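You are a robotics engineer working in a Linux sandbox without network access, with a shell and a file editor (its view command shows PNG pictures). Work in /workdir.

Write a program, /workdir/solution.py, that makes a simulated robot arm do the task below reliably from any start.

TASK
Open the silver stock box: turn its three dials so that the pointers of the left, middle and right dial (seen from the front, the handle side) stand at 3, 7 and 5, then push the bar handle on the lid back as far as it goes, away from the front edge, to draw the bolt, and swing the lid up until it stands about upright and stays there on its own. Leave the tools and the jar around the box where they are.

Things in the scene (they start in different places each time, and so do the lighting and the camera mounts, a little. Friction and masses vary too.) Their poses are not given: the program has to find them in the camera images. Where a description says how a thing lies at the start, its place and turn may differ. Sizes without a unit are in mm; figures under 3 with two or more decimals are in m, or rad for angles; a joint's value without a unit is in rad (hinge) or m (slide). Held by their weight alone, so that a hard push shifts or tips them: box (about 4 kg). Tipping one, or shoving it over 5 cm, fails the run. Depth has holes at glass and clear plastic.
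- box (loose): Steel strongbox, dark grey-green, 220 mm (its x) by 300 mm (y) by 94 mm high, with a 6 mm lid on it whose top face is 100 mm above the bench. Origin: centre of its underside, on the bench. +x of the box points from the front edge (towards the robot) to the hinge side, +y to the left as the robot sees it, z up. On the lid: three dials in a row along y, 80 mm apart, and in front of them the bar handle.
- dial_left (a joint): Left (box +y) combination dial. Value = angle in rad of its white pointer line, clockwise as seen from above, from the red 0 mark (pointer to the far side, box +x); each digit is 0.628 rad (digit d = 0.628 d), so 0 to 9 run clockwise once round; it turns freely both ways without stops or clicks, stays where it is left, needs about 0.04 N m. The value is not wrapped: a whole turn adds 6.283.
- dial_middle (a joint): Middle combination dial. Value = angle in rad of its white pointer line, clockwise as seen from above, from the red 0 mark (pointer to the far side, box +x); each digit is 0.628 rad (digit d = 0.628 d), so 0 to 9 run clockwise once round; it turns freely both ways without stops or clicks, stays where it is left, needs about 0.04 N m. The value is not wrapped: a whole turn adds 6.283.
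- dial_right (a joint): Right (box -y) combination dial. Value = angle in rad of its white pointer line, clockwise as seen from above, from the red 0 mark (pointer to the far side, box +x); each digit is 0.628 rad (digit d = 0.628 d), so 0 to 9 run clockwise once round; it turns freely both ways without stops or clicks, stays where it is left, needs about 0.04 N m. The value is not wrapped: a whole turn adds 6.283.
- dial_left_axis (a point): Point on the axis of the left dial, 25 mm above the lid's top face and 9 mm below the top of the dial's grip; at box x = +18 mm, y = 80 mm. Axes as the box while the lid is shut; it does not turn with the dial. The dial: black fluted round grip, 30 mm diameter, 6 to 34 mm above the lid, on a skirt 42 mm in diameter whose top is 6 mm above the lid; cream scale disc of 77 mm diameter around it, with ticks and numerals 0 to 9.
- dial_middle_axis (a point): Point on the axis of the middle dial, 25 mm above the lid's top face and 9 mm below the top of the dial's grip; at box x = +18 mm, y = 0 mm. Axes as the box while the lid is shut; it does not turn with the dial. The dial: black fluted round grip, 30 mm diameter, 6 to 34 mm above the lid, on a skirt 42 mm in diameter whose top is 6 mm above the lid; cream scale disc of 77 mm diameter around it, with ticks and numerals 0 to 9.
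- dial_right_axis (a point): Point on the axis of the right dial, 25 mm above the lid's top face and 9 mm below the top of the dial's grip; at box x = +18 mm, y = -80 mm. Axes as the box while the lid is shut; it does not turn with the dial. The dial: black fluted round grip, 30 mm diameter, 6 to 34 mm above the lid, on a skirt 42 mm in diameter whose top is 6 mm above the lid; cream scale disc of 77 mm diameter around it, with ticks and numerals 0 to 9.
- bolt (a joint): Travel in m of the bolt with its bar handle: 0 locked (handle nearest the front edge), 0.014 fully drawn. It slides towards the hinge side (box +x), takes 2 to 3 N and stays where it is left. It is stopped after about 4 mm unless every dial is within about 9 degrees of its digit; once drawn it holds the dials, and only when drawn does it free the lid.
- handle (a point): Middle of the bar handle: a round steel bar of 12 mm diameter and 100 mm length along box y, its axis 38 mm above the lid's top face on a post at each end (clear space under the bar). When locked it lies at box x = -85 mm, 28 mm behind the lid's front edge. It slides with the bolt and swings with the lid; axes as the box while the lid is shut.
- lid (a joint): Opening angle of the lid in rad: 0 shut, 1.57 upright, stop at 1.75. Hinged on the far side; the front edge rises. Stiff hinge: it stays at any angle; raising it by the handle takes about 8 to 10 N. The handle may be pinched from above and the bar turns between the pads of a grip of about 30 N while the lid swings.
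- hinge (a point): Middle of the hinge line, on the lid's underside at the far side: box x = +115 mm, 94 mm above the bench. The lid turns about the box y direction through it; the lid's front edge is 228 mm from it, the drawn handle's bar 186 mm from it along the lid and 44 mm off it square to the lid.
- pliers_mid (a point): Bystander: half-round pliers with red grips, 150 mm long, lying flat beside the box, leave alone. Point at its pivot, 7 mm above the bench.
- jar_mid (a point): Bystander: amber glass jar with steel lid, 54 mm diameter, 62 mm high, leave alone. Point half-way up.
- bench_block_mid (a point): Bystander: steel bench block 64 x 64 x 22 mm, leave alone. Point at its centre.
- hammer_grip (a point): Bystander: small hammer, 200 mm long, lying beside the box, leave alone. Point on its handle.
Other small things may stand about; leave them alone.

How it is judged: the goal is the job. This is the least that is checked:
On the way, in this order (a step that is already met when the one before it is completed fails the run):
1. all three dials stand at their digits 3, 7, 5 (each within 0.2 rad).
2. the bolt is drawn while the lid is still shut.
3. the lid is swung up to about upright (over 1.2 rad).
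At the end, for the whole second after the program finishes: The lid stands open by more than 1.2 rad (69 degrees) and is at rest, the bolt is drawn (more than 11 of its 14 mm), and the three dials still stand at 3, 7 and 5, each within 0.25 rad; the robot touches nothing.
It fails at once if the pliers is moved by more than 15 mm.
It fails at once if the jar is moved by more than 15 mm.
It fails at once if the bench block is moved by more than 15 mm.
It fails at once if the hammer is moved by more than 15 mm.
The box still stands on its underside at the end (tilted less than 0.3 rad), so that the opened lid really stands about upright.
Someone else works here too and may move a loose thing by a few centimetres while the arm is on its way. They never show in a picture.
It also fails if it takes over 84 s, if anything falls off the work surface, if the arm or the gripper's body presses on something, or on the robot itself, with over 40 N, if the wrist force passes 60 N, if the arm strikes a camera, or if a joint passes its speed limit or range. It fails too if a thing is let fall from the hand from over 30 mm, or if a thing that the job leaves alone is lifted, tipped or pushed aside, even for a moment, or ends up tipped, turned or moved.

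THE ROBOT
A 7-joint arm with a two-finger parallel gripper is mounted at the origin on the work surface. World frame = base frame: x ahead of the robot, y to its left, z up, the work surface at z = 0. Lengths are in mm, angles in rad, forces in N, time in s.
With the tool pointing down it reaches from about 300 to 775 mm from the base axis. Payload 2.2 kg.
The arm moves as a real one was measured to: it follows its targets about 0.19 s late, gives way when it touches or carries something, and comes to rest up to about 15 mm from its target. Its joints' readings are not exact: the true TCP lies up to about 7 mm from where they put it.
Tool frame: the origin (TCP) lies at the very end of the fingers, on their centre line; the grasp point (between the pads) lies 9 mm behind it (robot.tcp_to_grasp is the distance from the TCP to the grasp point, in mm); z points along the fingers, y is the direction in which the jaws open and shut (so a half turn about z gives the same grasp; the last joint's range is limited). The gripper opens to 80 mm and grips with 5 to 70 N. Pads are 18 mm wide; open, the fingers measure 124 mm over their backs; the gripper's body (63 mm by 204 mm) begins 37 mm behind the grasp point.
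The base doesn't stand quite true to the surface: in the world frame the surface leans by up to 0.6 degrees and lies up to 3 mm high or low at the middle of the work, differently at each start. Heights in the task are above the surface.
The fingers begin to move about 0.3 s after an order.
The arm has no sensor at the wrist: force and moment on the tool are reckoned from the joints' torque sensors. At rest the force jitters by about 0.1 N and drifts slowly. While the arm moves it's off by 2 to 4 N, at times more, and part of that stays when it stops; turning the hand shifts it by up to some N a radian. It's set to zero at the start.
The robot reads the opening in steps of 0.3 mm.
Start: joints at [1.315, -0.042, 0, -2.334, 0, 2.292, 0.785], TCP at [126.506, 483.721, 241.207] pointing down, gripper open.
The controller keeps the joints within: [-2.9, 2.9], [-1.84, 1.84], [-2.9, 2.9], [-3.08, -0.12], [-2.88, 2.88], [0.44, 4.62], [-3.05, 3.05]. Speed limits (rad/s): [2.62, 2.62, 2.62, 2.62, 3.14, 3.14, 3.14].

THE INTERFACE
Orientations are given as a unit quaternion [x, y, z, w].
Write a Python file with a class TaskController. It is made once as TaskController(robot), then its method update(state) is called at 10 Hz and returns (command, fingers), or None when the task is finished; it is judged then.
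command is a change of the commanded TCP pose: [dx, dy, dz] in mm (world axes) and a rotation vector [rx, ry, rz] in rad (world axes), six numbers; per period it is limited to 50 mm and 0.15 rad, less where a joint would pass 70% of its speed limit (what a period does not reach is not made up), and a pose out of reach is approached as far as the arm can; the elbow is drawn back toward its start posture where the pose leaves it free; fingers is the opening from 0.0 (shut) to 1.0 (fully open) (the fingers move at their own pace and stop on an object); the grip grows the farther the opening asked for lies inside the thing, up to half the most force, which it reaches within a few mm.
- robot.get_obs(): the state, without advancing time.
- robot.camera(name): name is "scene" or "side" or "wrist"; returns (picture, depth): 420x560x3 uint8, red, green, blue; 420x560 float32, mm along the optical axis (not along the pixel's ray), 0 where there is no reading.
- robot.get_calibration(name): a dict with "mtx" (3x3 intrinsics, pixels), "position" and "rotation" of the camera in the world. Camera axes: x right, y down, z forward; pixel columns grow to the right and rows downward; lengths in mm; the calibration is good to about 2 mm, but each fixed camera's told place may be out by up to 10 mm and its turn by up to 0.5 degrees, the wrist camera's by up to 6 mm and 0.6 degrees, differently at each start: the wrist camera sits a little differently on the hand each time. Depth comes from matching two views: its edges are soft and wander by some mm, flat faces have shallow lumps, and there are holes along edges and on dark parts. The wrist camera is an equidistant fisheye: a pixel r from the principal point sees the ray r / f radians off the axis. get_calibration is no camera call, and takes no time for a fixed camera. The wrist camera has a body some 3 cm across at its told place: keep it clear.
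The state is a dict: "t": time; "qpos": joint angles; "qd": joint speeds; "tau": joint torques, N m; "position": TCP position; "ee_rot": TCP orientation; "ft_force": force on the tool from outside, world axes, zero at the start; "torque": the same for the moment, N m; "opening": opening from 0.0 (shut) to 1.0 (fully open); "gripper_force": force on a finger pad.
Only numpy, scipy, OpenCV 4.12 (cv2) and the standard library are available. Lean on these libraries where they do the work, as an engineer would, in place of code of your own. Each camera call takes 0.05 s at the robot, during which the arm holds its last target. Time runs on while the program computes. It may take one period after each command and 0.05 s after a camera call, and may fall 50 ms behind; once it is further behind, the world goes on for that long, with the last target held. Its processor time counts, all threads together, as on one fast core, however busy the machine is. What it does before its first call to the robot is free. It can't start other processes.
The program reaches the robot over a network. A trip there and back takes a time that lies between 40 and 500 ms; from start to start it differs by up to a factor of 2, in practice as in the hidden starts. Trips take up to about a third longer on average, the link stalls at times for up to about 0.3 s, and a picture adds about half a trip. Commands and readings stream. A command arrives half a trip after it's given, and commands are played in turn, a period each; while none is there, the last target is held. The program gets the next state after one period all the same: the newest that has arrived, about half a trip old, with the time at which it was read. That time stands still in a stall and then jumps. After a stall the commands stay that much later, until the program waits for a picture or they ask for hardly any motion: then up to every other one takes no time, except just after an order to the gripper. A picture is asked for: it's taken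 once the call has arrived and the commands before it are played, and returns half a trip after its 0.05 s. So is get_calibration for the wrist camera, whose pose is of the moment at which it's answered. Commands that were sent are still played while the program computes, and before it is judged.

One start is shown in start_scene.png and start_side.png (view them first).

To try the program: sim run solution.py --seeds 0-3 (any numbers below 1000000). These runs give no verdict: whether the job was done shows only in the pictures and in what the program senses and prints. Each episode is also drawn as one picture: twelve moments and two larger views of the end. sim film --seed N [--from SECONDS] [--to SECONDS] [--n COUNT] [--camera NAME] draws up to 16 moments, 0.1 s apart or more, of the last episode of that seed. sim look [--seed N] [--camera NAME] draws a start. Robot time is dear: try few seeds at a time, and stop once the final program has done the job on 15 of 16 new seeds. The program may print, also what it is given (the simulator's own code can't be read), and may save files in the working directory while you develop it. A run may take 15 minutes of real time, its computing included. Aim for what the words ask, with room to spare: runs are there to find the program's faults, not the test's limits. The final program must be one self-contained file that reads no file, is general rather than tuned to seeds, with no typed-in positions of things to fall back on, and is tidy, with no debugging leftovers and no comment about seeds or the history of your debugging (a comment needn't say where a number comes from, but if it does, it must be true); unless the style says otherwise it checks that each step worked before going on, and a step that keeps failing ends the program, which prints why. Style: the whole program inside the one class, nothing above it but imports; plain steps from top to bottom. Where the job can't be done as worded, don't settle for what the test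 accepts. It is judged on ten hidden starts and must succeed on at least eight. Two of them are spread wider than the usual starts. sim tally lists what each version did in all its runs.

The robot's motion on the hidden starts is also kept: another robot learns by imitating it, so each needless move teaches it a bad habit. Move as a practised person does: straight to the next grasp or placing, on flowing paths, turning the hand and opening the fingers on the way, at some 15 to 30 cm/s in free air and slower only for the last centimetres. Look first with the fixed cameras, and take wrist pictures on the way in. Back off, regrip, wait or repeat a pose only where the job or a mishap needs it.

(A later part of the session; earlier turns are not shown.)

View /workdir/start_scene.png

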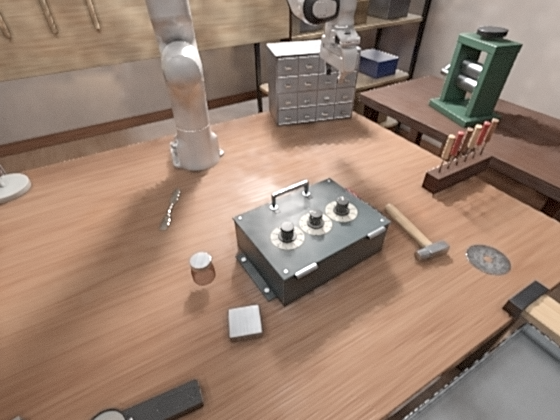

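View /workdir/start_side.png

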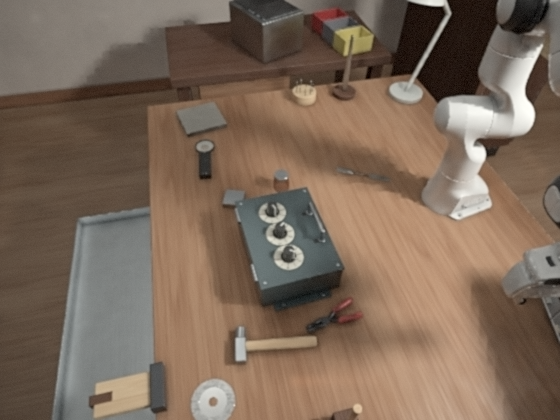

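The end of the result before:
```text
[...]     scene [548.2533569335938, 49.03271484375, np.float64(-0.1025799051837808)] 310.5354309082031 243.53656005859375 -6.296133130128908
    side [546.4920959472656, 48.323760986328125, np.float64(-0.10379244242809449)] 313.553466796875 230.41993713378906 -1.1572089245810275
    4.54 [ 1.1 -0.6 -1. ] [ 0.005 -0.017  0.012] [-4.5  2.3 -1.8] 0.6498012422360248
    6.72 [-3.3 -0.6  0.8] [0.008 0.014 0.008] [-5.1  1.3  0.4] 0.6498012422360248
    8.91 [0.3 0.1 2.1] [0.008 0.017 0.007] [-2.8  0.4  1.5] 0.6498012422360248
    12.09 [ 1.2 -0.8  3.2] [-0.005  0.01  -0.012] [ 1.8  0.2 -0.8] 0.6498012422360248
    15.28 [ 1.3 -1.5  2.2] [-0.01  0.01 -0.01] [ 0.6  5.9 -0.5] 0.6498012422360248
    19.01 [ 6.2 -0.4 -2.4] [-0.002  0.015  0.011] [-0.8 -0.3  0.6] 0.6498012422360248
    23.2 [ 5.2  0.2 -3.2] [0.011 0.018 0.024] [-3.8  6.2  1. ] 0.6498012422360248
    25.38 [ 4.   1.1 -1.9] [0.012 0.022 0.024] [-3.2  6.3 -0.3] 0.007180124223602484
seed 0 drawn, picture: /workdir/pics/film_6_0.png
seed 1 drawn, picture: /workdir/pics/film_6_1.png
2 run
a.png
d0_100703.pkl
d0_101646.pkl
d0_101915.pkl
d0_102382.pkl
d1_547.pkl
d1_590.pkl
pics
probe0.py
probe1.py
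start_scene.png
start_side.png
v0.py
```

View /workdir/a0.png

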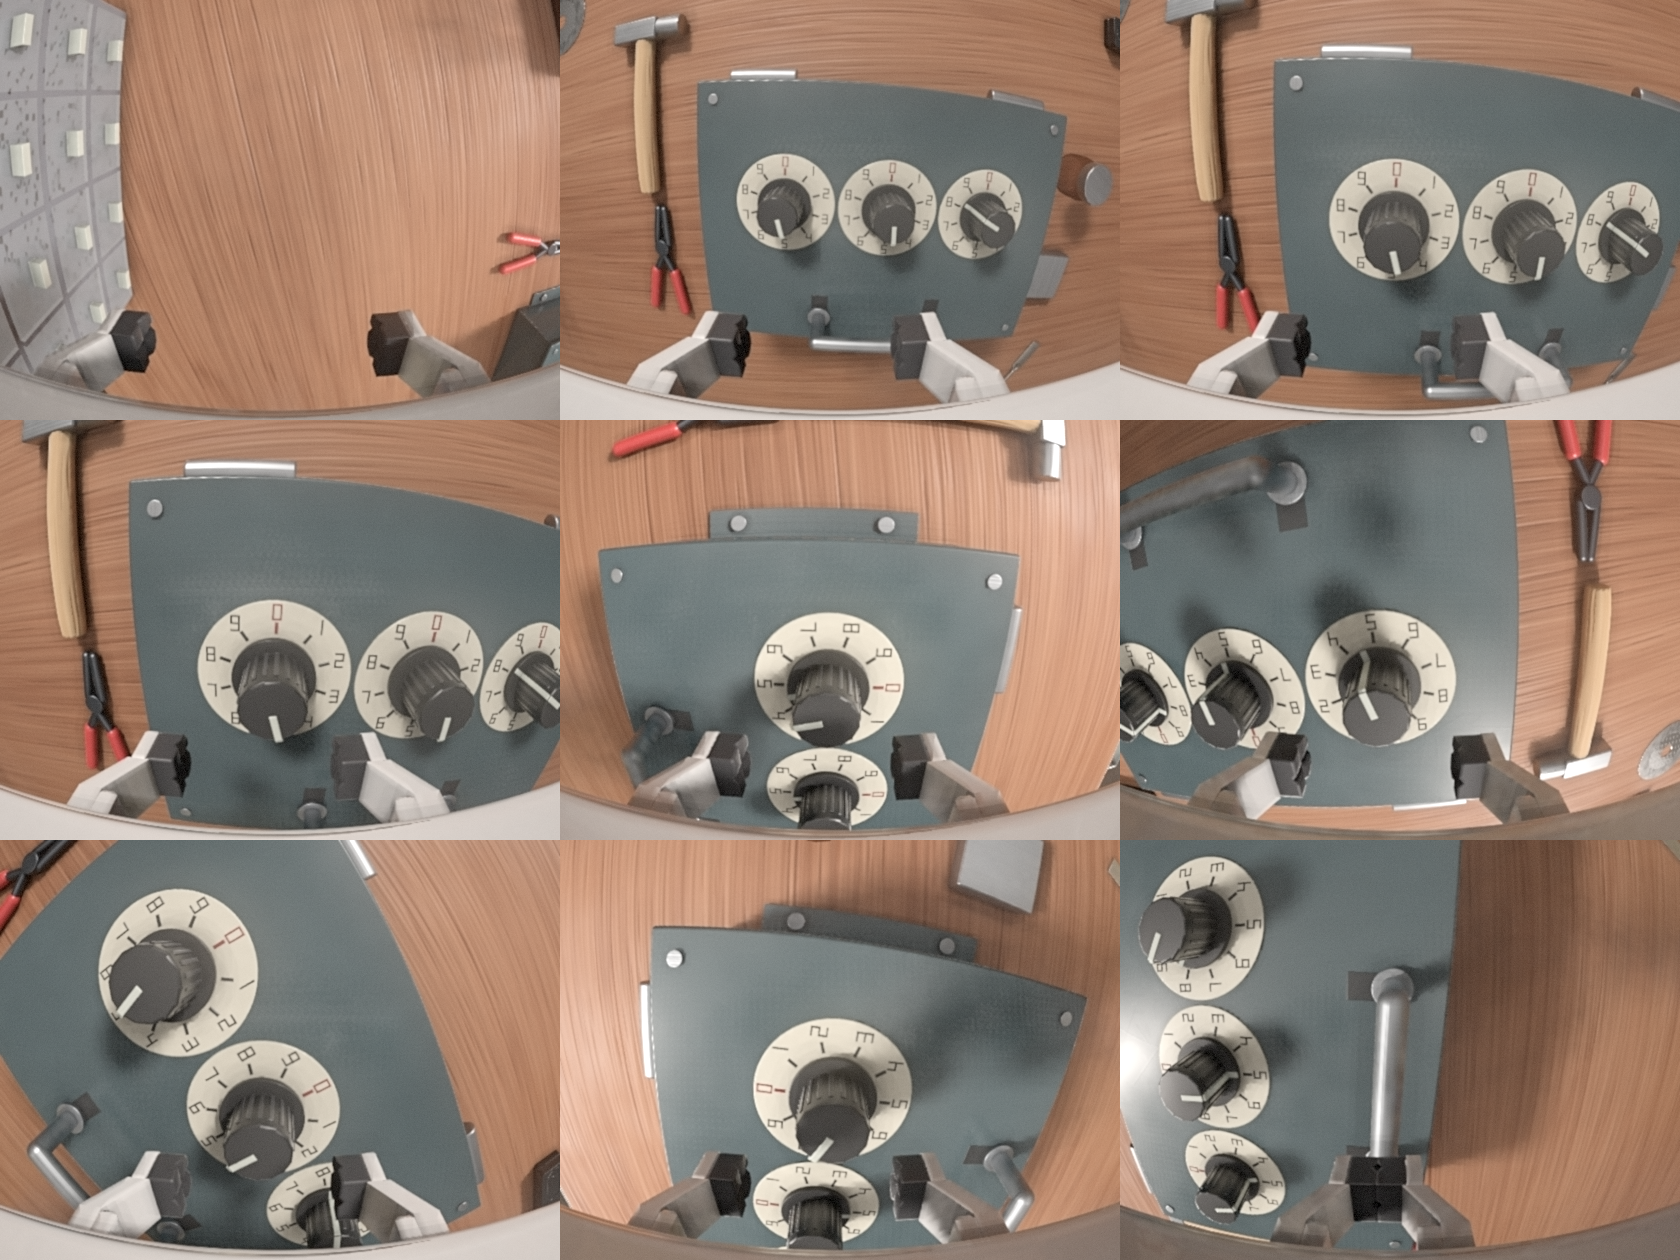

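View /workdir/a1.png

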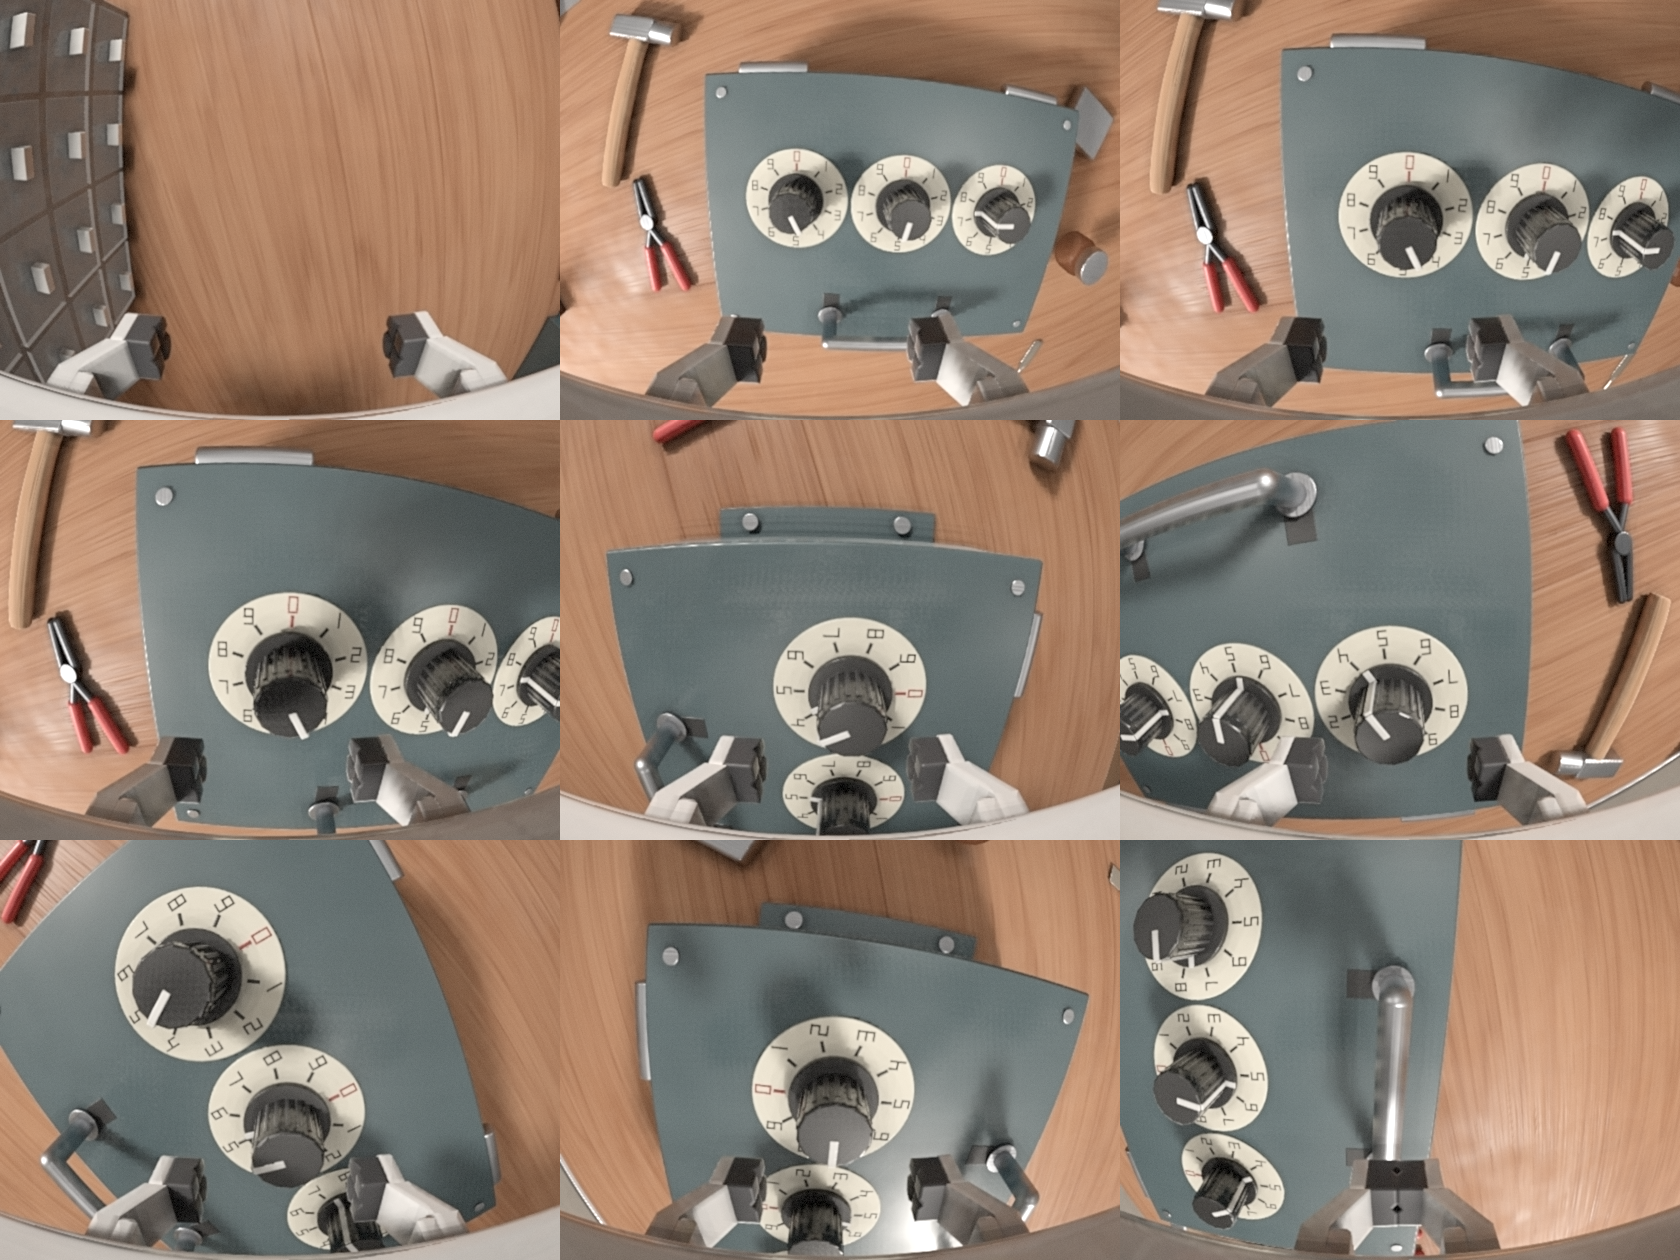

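```bash
cd /workdir; cat > v2.py <<'E'
import pickle,glob,cv2,numpy as np
rows=[]
for k,f in enumerate(sorted(glob.glob('d0_*.pkl'))):
    (im,dp),c=pickle.load(open(f,'rb'))['wrist']
    z=cv2.applyColorMap(np.clip((dp-60)*3,0,255).astype('u1'),cv2.COLORMAP_TURBO); z[dp==0]=0
    im=im[...,::-1]
    rows.append(cv2.resize(np.hstack([a[295:400,s] for a in(im,z) for s in(slice(80,190),slice(355,465))]),None,fx=4,fy=4,interpolation=cv2.INTER_CUBIC))
cv2.imwrite('a.png',np.vstack(rows))
E
python3 v2.py
cat > kin.py <<'E'
import numpy as np
from scipy.spatial.transform import Rotation as R
DH=[(0,333,0),(0,0,-1),(0,316,1),(82.5,0,1),(-82.5,384,-1),(0,0,1),(88,0,1)]
def fk(q,L=107+103.4+8.8):
    T=np.eye(4);ax=[];o=[]
    for (a,d,al),t in zip(DH,q):
        al*=np.pi/2;ca,sa,c,s=np.cos(al),np.sin(al),np.cos(t),np.sin(t)
        T=T@np.array([[c,-s,0,a],[s*ca,c*ca,-sa,-d*sa],[s*sa,c*sa,ca,d*ca],[0,0,0,1]])
        ax.append(T[:3,2]);o.append(T[:3,3])
    p=T[:3,3]+T[:3,2]*L; ax=np.array(ax)
    return p,R.from_matrix(T[:3,:3])*R.from_euler('z',-np.pi/4),np.vstack([np.cross(ax,p-np.array(o)).T,ax.T])
E
cat > v3.py <<'E'
import pickle,glob,cv2,numpy as np
from kin import *
try:
    import matplotlib; matplotlib.use('Agg'); import matplotlib.pyplot as plt
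except Exception as e: print(e)
np.set_printoptions(precision=2,suppress=True,linewidth=200)
b,log,pics=pickle.load(open('d1_547.pkl','rb'))
for i,(st,p,r,f) in enumerate(log[:150]):
    P,Rr,J=fk(st['qpos'])
    if i==0: print(P-st['position'],(Rr.inv()*R.from_quat(st['ee_rot'])).as_rotvec())
    e=np.r_[p-P,(R.from_quat(r)*Rr.inv()).as_rotvec()]
    if i%2==0:print(i,round(st['t'],2),p,p-P,st['qpos'],np.linalg.pinv(J)@e*1000,round(st['opening'],2))
E
python3 v3.py
```

View /workdir/a.png

```text
No module named 'matplotlib'
[ 0. -0. -0.] [ 0. -0.  0.]
0 0.0 [126.81 483.97 242.01] [ 0.16 -0.14  0.  ] [ 1.31 -0.04  0.   -2.33  0.    2.29  0.79] [-0.19 -0.27 -0.18 -0.32 -0.01  0.05  0.14] 1.0
2 0.61 [130.44 480.71 242.08] [ 3.79 -3.4   0.07] [ 1.31 -0.04  0.   -2.33 -0.    2.29  0.79] [-4.58 -6.62 -4.45 -7.75 -0.24  1.12  3.27] 1.0
4 0.81 [142.37 470.   242.29] [ 14.8  -13.87   0.28] [ 1.31 -0.04 -0.   -2.33 -0.    2.29  0.79] [-18.09 -27.36 -17.53 -32.02  -0.98   4.61  13.5 ] 0.97
6 1.01 [165.05 449.64 242.7 ] [ 30.38 -32.13   0.87] [ 1.31 -0.04 -0.01 -2.33  0.    2.29  0.79] [-38.49 -65.13 -37.06 -75.75  -3.05  10.9   32.75] 0.74
8 1.21 [198.86 419.29 243.31] [ 47.29 -52.56   3.33] [ 1.29 -0.05 -0.03 -2.35 -0.    2.29  0.79] [ -62.91 -107.6   -59.63 -120.08   -9.46   18.18   55.56] 0.65
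10 1.41 [242.47 380.13 244.1 ] [ 63.38 -69.78   4.55] [ 1.25 -0.08 -0.06 -2.38 -0.    2.29  0.8 ] [ -90.71 -129.76  -82.22 -140.14  -25.03   21.32   72.9 ] 0.65
12 1.61 [293.33 334.46 245.02] [ 75.5  -82.12   4.29] [ 1.19 -0.12 -0.1  -2.42 -0.01  2.29  0.82] [-119.2  -123.02 -101.05 -127.13  -44.53   17.66   84.26] 0.65
14 1.81 [348.02 285.36 246.01] [ 82.41 -88.13   3.67] [ 1.11 -0.16 -0.16 -2.46 -0.02  2.29  0.85] [-140.72  -85.44 -114.45  -80.97  -53.14    9.6    84.95] 0.65
16 2.01 [402.72 236.26 246.99] [ 84.61 -87.79   2.8 ] [ 1.01 -0.18 -0.22 -2.47 -0.04  2.29  0.87] [-145.26  -23.25 -119.77  -12.74  -45.95    0.69   78.31] 0.65
18 2.21 [453.58 190.6  247.91] [ 86.06 -79.01   2.69] [ 0.91 -0.18 -0.28 -2.47 -0.05  2.29  0.89] [-130.09   56.57 -115.29   72.04  -23.13   -8.76   67.42] 0.65
20 2.41 [497.19 151.44 248.7 ] [ 81.19 -66.58  -1.91] [ 0.81 -0.16 -0.33 -2.43 -0.05  2.29  0.9 ] [ -98.65  129.09 -101.26  137.31   18.19  -19.85   53.36] 0.65
22 2.61 [531.   121.08 249.31] [ 67.65 -51.24  -4.07] [ 0.73 -0.09 -0.37 -2.36 -0.04  2.29  0.92] [-67.59 154.19 -78.46 163.09  63.99 -37.28  35.76] 0.65
24 2.81 [553.68 100.72 249.72] [ 50.01 -35.43  -3.42] [ 0.66 -0.01 -0.39 -2.27 -0.01  2.29  0.94] [-47.54 136.73 -49.22 152.42  71.48 -52.07  28.52] 0.65
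26 3.01 [565.61  90.01 249.93] [ 31.1  -19.4   -2.46] [ 0.59  0.06 -0.39 -2.19  0.02  2.27  0.95] [-30.4   96.42 -24.15 113.45  56.22 -49.74  24.69] 0.65
28 3.21 [569.24  86.75 250.  ] [13.85 -4.66 -1.51] [ 0.55  0.12 -0.39 -2.12  0.04  2.25  0.96] [-13.18  52.24  -6.32  65.61  37.39 -39.94  19.57] 0.65
30 3.41 [569.4   86.61 250.  ] [ 3.17  2.87 -0.56] [ 0.52  0.15 -0.38 -2.08  0.05  2.24  0.97] [ -2.94  21.37   1.6   30.88  24.46 -31.1   13.68] 0.65
32 3.61 [569.4   86.61 250.  ] [-0.24  3.35  0.12] [ 0.49  0.16 -0.35 -2.07  0.05  2.24  0.98] [ -0.88   9.9    2.36  18.15  18.47 -27.6   10.  ] 0.65
34 3.81 [569.4   86.61 250.  ] [-0.64  2.17  0.26] [ 0.46  0.16 -0.32 -2.07  0.05  2.24  0.98] [ -0.69   7.89   1.31  15.85  13.24 -26.77   9.82] 0.65
36 4.01 [569.4   86.61 250.  ] [-0.81  1.67  0.5 ] [ 0.44  0.16 -0.3  -2.07  0.05  2.24  0.99] [  0.08   6.73   0.72  14.93   8.4  -26.54  11.46] 0.65
38 4.21 [569.4   86.61 250.  ] [-0.93  1.3   0.73] [ 0.42  0.16 -0.28 -2.07  0.05  2.24  0.99] [  0.87   5.74   0.23  14.18   3.95 -26.33  13.27] 0.65
40 4.41 [569.43  86.95 249.49] [-1.    1.2   0.41] [ 0.4   0.16 -0.26 -2.07  0.05  2.24  0.99] [  1.76   5.81   0.02  13.31   0.14 -25.04  15.22] 0.65
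42 4.79 [570.07  93.1  240.22] [-0.5   7.03 -8.66] [ 0.38  0.16 -0.24 -2.07  0.05  2.24  0.99] [ 7.77 21.43  4.83  8.77 -0.25 -4.8  24.69] 0.65
44 4.99 [571.46 106.51 220.  ] [  1.33  18.47 -27.91] [ 0.37  0.16 -0.22 -2.07  0.05  2.24  0.99] [17.71 56.01 14.51  0.85  6.13 38.95 39.38] 0.65
46 5.19 [572.85 119.91 199.78] [  5.31  24.15 -38.75] [ 0.36  0.17 -0.2  -2.07  0.05  2.24  1.01] [22.16 78.25 18.94 -2.88 10.9  80.56 45.02] 0.65
48 5.39 [573.48 126.06 190.51] [  5.56  16.28 -28.34] [ 0.36  0.21 -0.17 -2.07  0.05  2.27  1.03] [14.64 61.12 11.99  2.54  9.5  65.58 33.28] 0.65
50 5.59 [573.52 126.4  190.  ] [ 5.    4.73 -8.28] [ 0.36  0.25 -0.15 -2.07  0.05  2.3   1.05] [ 4.02 23.3   2.17  6.48  5.11 28.43 17.24] 0.65
52 5.79 [573.52 126.4  190.  ] [4.91 0.89 0.06] [ 0.35  0.27 -0.14 -2.07  0.05  2.32  1.06] [ 1.09  6.35 -1.38  5.63  1.61 15.76 12.3 ] 0.65
54 5.99 [573.52 126.4  190.  ] [ 3.55  1.46 -0.77] [ 0.34  0.27 -0.13 -2.06  0.05  2.32  1.06] [ 3.11  5.52 -1.28  2.5  -1.87 15.89 14.38] 0.65
56 6.19 [573.52 126.4  190.  ] [ 3.09  1.52 -1.06] [ 0.33  0.27 -0.12 -2.06  0.05  2.32  1.06] [ 4.39  5.2  -1.71  1.33 -5.08 16.02 16.27] 0.65
58 6.39 [573.52 126.4  190.  ] [ 3.23  1.03 -0.93] [ 0.32  0.27 -0.11 -2.06  0.05  2.32  1.06] [ 4.86  4.95 -2.53  1.28 -7.95 16.12 17.14] 0.65
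60 6.59 [573.52 126.4  189.7 ] [ 3.28  0.72 -1.15] [ 0.32  0.27 -0.11 -2.06  0.05  2.32  1.06] [  5.42   5.21  -3.15   0.96 -10.49  16.88  18.03] 0.65
62 6.97 [573.52 126.4  184.29] [ 3.27  0.55 -6.5 ] [ 0.31  0.27 -0.1  -2.06  0.05  2.32  1.06] [  5.97  13.62  -3.25  -2.54 -12.17  28.88  18.31] 0.65
64 7.17 [573.52 126.4  172.5 ] [  3.29   0.35 -18.03] [ 0.3   0.27 -0.09 -2.06  0.05  2.32  1.06] [ 5.26 31.99 -2.45 -9.67 -9.83 54.38 16.18] 0.65
66 7.38 [573.52 126.4  160.71] [  2.17   0.15 -24.74] [ 0.3   0.28 -0.08 -2.06  0.05  2.33  1.06] [  5.24  41.16  -2.14 -15.66  -8.68  67.92  15.17] 0.65
68 7.58 [573.52 126.4  155.3 ] [  0.68  -0.02 -18.2 ] [ 0.29  0.3  -0.08 -2.06  0.05  2.35  1.06] [  6.02  27.69  -2.99 -16.42  -9.6   55.66  15.94] 0.65
70 7.78 [573.52 126.4  155.  ] [-0.14 -0.12 -6.89] [ 0.29  0.33 -0.07 -2.06  0.05  2.37  1.06] [  7.03   6.24  -4.37 -15.38 -11.41  35.2   17.4 ] 0.65
72 7.97 [573.52 126.4  155.  ] [-0.24 -0.11 -2.27] [ 0.28  0.34 -0.07 -2.06  0.05  2.38  1.06] [  7.45  -2.56  -4.94 -15.21 -12.1   27.76  17.98] 0.65
74 8.18 [573.52 126.4  155.  ] [-0.31 -0.12 -2.18] [ 0.28  0.34 -0.06 -2.06  0.05  2.38  1.06] [  7.5   -2.79  -5.   -15.22 -12.29  27.27  18.09] 0.65
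76 8.38 [573.52 126.4  155.  ] [-0.32 -0.12 -2.15] [ 0.27  0.34 -0.06 -2.06  0.04  2.38  1.07] [  7.5   -2.87  -5.01 -15.23 -12.33  27.17  18.11] 0.65
78 8.57 [573.52 126.4  155.  ] [-0.32 -0.12 -2.12] [ 0.27  0.34 -0.06 -2.06  0.04  2.38  1.07] [  7.48  -2.94  -5.02 -15.24 -12.35  27.13  18.12] 0.65
80 8.78 [573.52 126.4  155.  ] [-0.32 -0.12 -2.09] [ 0.27  0.34 -0.05 -2.06  0.04  2.38  1.07] [  7.22  -3.01  -4.76 -15.24 -12.5   27.08  16.4 ] 0.65
82 9.16 [573.52 126.4  155.  ] [-0.33 -0.08 -2.05] [ 0.26  0.34 -0.05 -2.06  0.04  2.38  1.07] [  1.91  -3.09   0.82 -15.08 -15.63  26.79 -21.15] 0.65
84 9.36 [573.52 126.4  155.  ] [-0.27 -0.34 -2.02] [ 0.26  0.34 -0.04 -2.06  0.03  2.38  1.07] [ -15.21   -3.19   17.69  -14.67  -22.33   26.13 -133.78] 0.65
86 9.56 [573.52 126.4  155.  ] [-0.02 -1.39 -1.94] [ 0.25  0.34 -0.03 -2.06  0.02  2.38  1.02] [ -38.78   -3.36   39.56  -14.42  -30.5    25.63 -283.03] 0.65
88 9.76 [573.52 126.4  155.  ] [-0.03 -1.48 -1.88] [ 0.23  0.34 -0.01 -2.06  0.01  2.38  0.89] [ -56.36   -3.16   57.37  -14.15  -39.26   24.87 -402.72] 0.65
90 9.96 [573.52 126.4  155.  ] [-0.17 -1.16 -1.94] [ 0.2   0.34  0.02 -2.06 -0.    2.38  0.68] [ -65.79   -2.38   67.51  -13.93  -44.24   24.06 -468.68] 0.65
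92 10.16 [573.52 126.4  155.  ] [-0.33 -0.98 -2.21] [ 0.16  0.34  0.06 -2.06 -0.02  2.38  0.42] [ -66.74   -1.15   68.61  -13.81  -44.54   23.45 -474.37] 0.65
94 10.36 [573.52 126.4  155.  ] [-0.51 -0.96 -2.69] [ 0.13  0.34  0.09 -2.06 -0.04  2.38  0.16] [ -56.99    0.06   58.36  -13.87  -38.92   23.23 -404.59] 0.65
96 10.56 [573.52 126.4  155.  ] [-0.74 -0.84 -3.24] [ 0.1   0.34  0.12 -2.06 -0.05  2.38 -0.09] [ -39.34    0.71   40.19  -14.08  -29.49   23.4  -281.77] 0.65
98 10.76 [573.52 126.4  155.  ] [-0.89 -0.76 -3.63] [ 0.09  0.34  0.14 -2.06 -0.06  2.38 -0.26] [ -19.61    0.55   19.86  -14.4   -19.21   23.93 -145.57] 0.65
100 10.96 [573.52 126.4  155.  ] [-0.92 -0.77 -3.71] [ 0.08  0.34  0.14 -2.06 -0.06  2.38 -0.36] [ -6.01  -0.02   5.76 -14.69 -12.    24.51 -51.51] 0.65
102 11.16 [573.52 126.4  155.  ] [-0.93 -0.77 -3.72] [ 0.08  0.34  0.14 -2.06 -0.06  2.38 -0.4 ] [ -1.34  -0.28   0.9  -14.8   -9.38  24.73 -18.96] 0.65
104 11.36 [573.52 126.4  155.  ] [-0.93 -0.77 -3.72] [ 0.08  0.34  0.14 -2.06 -0.06  2.38 -0.41] [ -0.29  -0.33  -0.19 -14.82  -8.8   24.79 -11.64] 0.65
106 11.56 [573.52 126.4  155.  ] [-1.02 -0.31 -3.68] [ 0.08  0.34  0.14 -2.06 -0.06  2.38 -0.41] [  0.29  -0.4   -0.08 -14.84  -8.11  24.83  -9.24] 0.65
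108 11.76 [573.52 126.4  155.  ] [-1.13  0.49 -3.49] [ 0.09  0.34  0.13 -2.06 -0.06  2.38 -0.41] [ -0.01  -0.69   1.12 -14.89  -5.1   24.97  -9.32] 0.65
110 11.96 [573.52 126.4  155.  ] [-1.16  0.65 -3.31] [ 0.1   0.34  0.12 -2.06 -0.06  2.38 -0.41] [ -1.5   -0.99   2.35 -14.94  -1.65  24.9  -12.38] 0.65
112 12.35 [573.52 126.4  155.  ] [-1.23  0.86 -3.12] [ 0.11  0.34  0.11 -2.06 -0.06  2.38 -0.41] [ -7.93  -1.19   8.69 -15.03  -0.06  24.68 -48.5 ] 0.65
114 12.55 [573.52 126.4  155.  ] [-1.3   1.13 -3.06] [ 0.11  0.34  0.11 -2.06 -0.06  2.38 -0.43] [ -21.7    -0.93   23.2   -15.21   -5.97   24.71 -142.52] 0.65
116 12.75 [573.52 126.4  155.  ] [-1.3   1.03 -3.05] [ 0.11  0.34  0.11 -2.06 -0.06  2.38 -0.48] [ -39.66   -0.43   41.63  -15.39  -15.66   24.72 -266.56] 0.65
118 12.95 [573.52 126.4  155.  ] [-1.33  1.02 -3.07] [ 0.11  0.34  0.11 -2.06 -0.06  2.38 -0.61] [ -55.55    0.06   58.12  -15.51  -24.57   24.63 -377.36] 0.65
120 13.15 [573.52 126.4  155.  ] [-1.08 -0.32 -3.21] [ 0.11  0.34  0.11 -2.06 -0.06  2.38 -0.81] [ -65.09    0.91   66.14  -15.07  -32.31   23.75 -441.44] 0.65
122 13.35 [573.52 126.4  155.  ] [-0.95 -1.66 -3.74] [ 0.09  0.34  0.14 -2.06 -0.06  2.38 -1.05] [ -63.28    2.78   63.26  -13.68  -39.8    21.2  -437.67] 0.65
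124 13.55 [573.52 126.4  155.  ] [-1.16 -1.25 -3.99] [ 0.06  0.34  0.16 -2.06 -0.07  2.38 -1.3 ] [ -52.56    3.32   53.22  -13.35  -37.4    20.39 -370.15] 0.65
126 13.75 [573.52 126.4  155.  ] [-1.18 -1.03 -3.8 ] [ 0.04  0.34  0.18 -2.06 -0.08  2.38 -1.53] [ -35.76    2.29   36.32  -13.47  -30.03   20.52 -256.85] 0.65
128 13.95 [573.52 126.4  155.  ] [-1.16 -1.   -3.64] [ 0.03  0.34  0.19 -2.06 -0.08  2.38 -1.69] [ -17.43    0.8    17.46  -13.87  -21.01   21.3  -132.36] 0.65
130 14.15 [573.52 126.4  155.  ] [-1.15 -0.99 -3.59] [ 0.03  0.34  0.19 -2.06 -0.08  2.38 -1.78] [ -4.86  -0.24   4.44 -14.25 -14.17  22.1  -46.34] 0.65
132 14.35 [573.52 126.4  155.  ] [-1.15 -0.99 -3.59] [ 0.03  0.34  0.19 -2.06 -0.08  2.38 -1.81] [ -0.45  -0.58  -0.14 -14.38 -11.71  22.39 -16.06] 0.65
134 14.55 [573.52 126.4  155.  ] [-1.24 -0.48 -3.52] [ 0.03  0.34  0.19 -2.06 -0.08  2.38 -1.82] [  0.8   -0.76  -0.67 -14.43 -10.4   22.51  -8.88] 0.65
136 14.75 [573.52 126.4  155.  ] [-1.35  0.54 -3.15] [ 0.04  0.34  0.18 -2.06 -0.08  2.38 -1.83] [  0.26  -1.32   0.91 -14.53  -5.95  22.79  -8.49] 0.65
138 14.95 [573.52 126.4  155.  ] [-1.29  0.79 -2.76] [ 0.05  0.34  0.17 -2.06 -0.08  2.38 -1.83] [ -1.55  -1.93   2.36 -14.62  -0.82  23.08 -10.46] 0.65
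140 15.15 [573.51 126.35 155.  ] [-1.27  1.11 -2.41] [ 0.06  0.34  0.16 -2.06 -0.08  2.38 -1.83] [ -3.04  -2.53   3.62 -14.76   4.1   23.37 -11.3 ] 0.65
142 15.53 [573.4  125.26 155.  ] [-1.39  0.48 -2.04] [ 0.08  0.34  0.14 -2.06 -0.08  2.38 -1.83] [ -2.55  -4.17   1.06 -16.13  12.29  24.01  10.25] 0.65
144 15.73 [573.04 121.79 155.  ] [-1.88 -2.43 -1.87] [ 0.08  0.34  0.13 -2.06 -0.08  2.38 -1.83] [  5.11  -7.7  -11.87 -20.2   20.27  25.13  84.14] 0.65
146 15.93 [572.38 115.45 155.  ] [-2.83 -7.23 -1.6 ] [ 0.09  0.34  0.12 -2.06 -0.07  2.39 -1.82] [ 20.6  -13.92 -35.29 -27.79  29.32  27.65 214.45] 0.65
148 16.13 [571.45 106.43 155.  ] [ -4.57 -12.13  -1.17] [ 0.11  0.34  0.1  -2.06 -0.06  2.39 -1.76] [ 35.05 -21.84 -57.93 -38.23  40.57  30.94 342.59] 0.65
```

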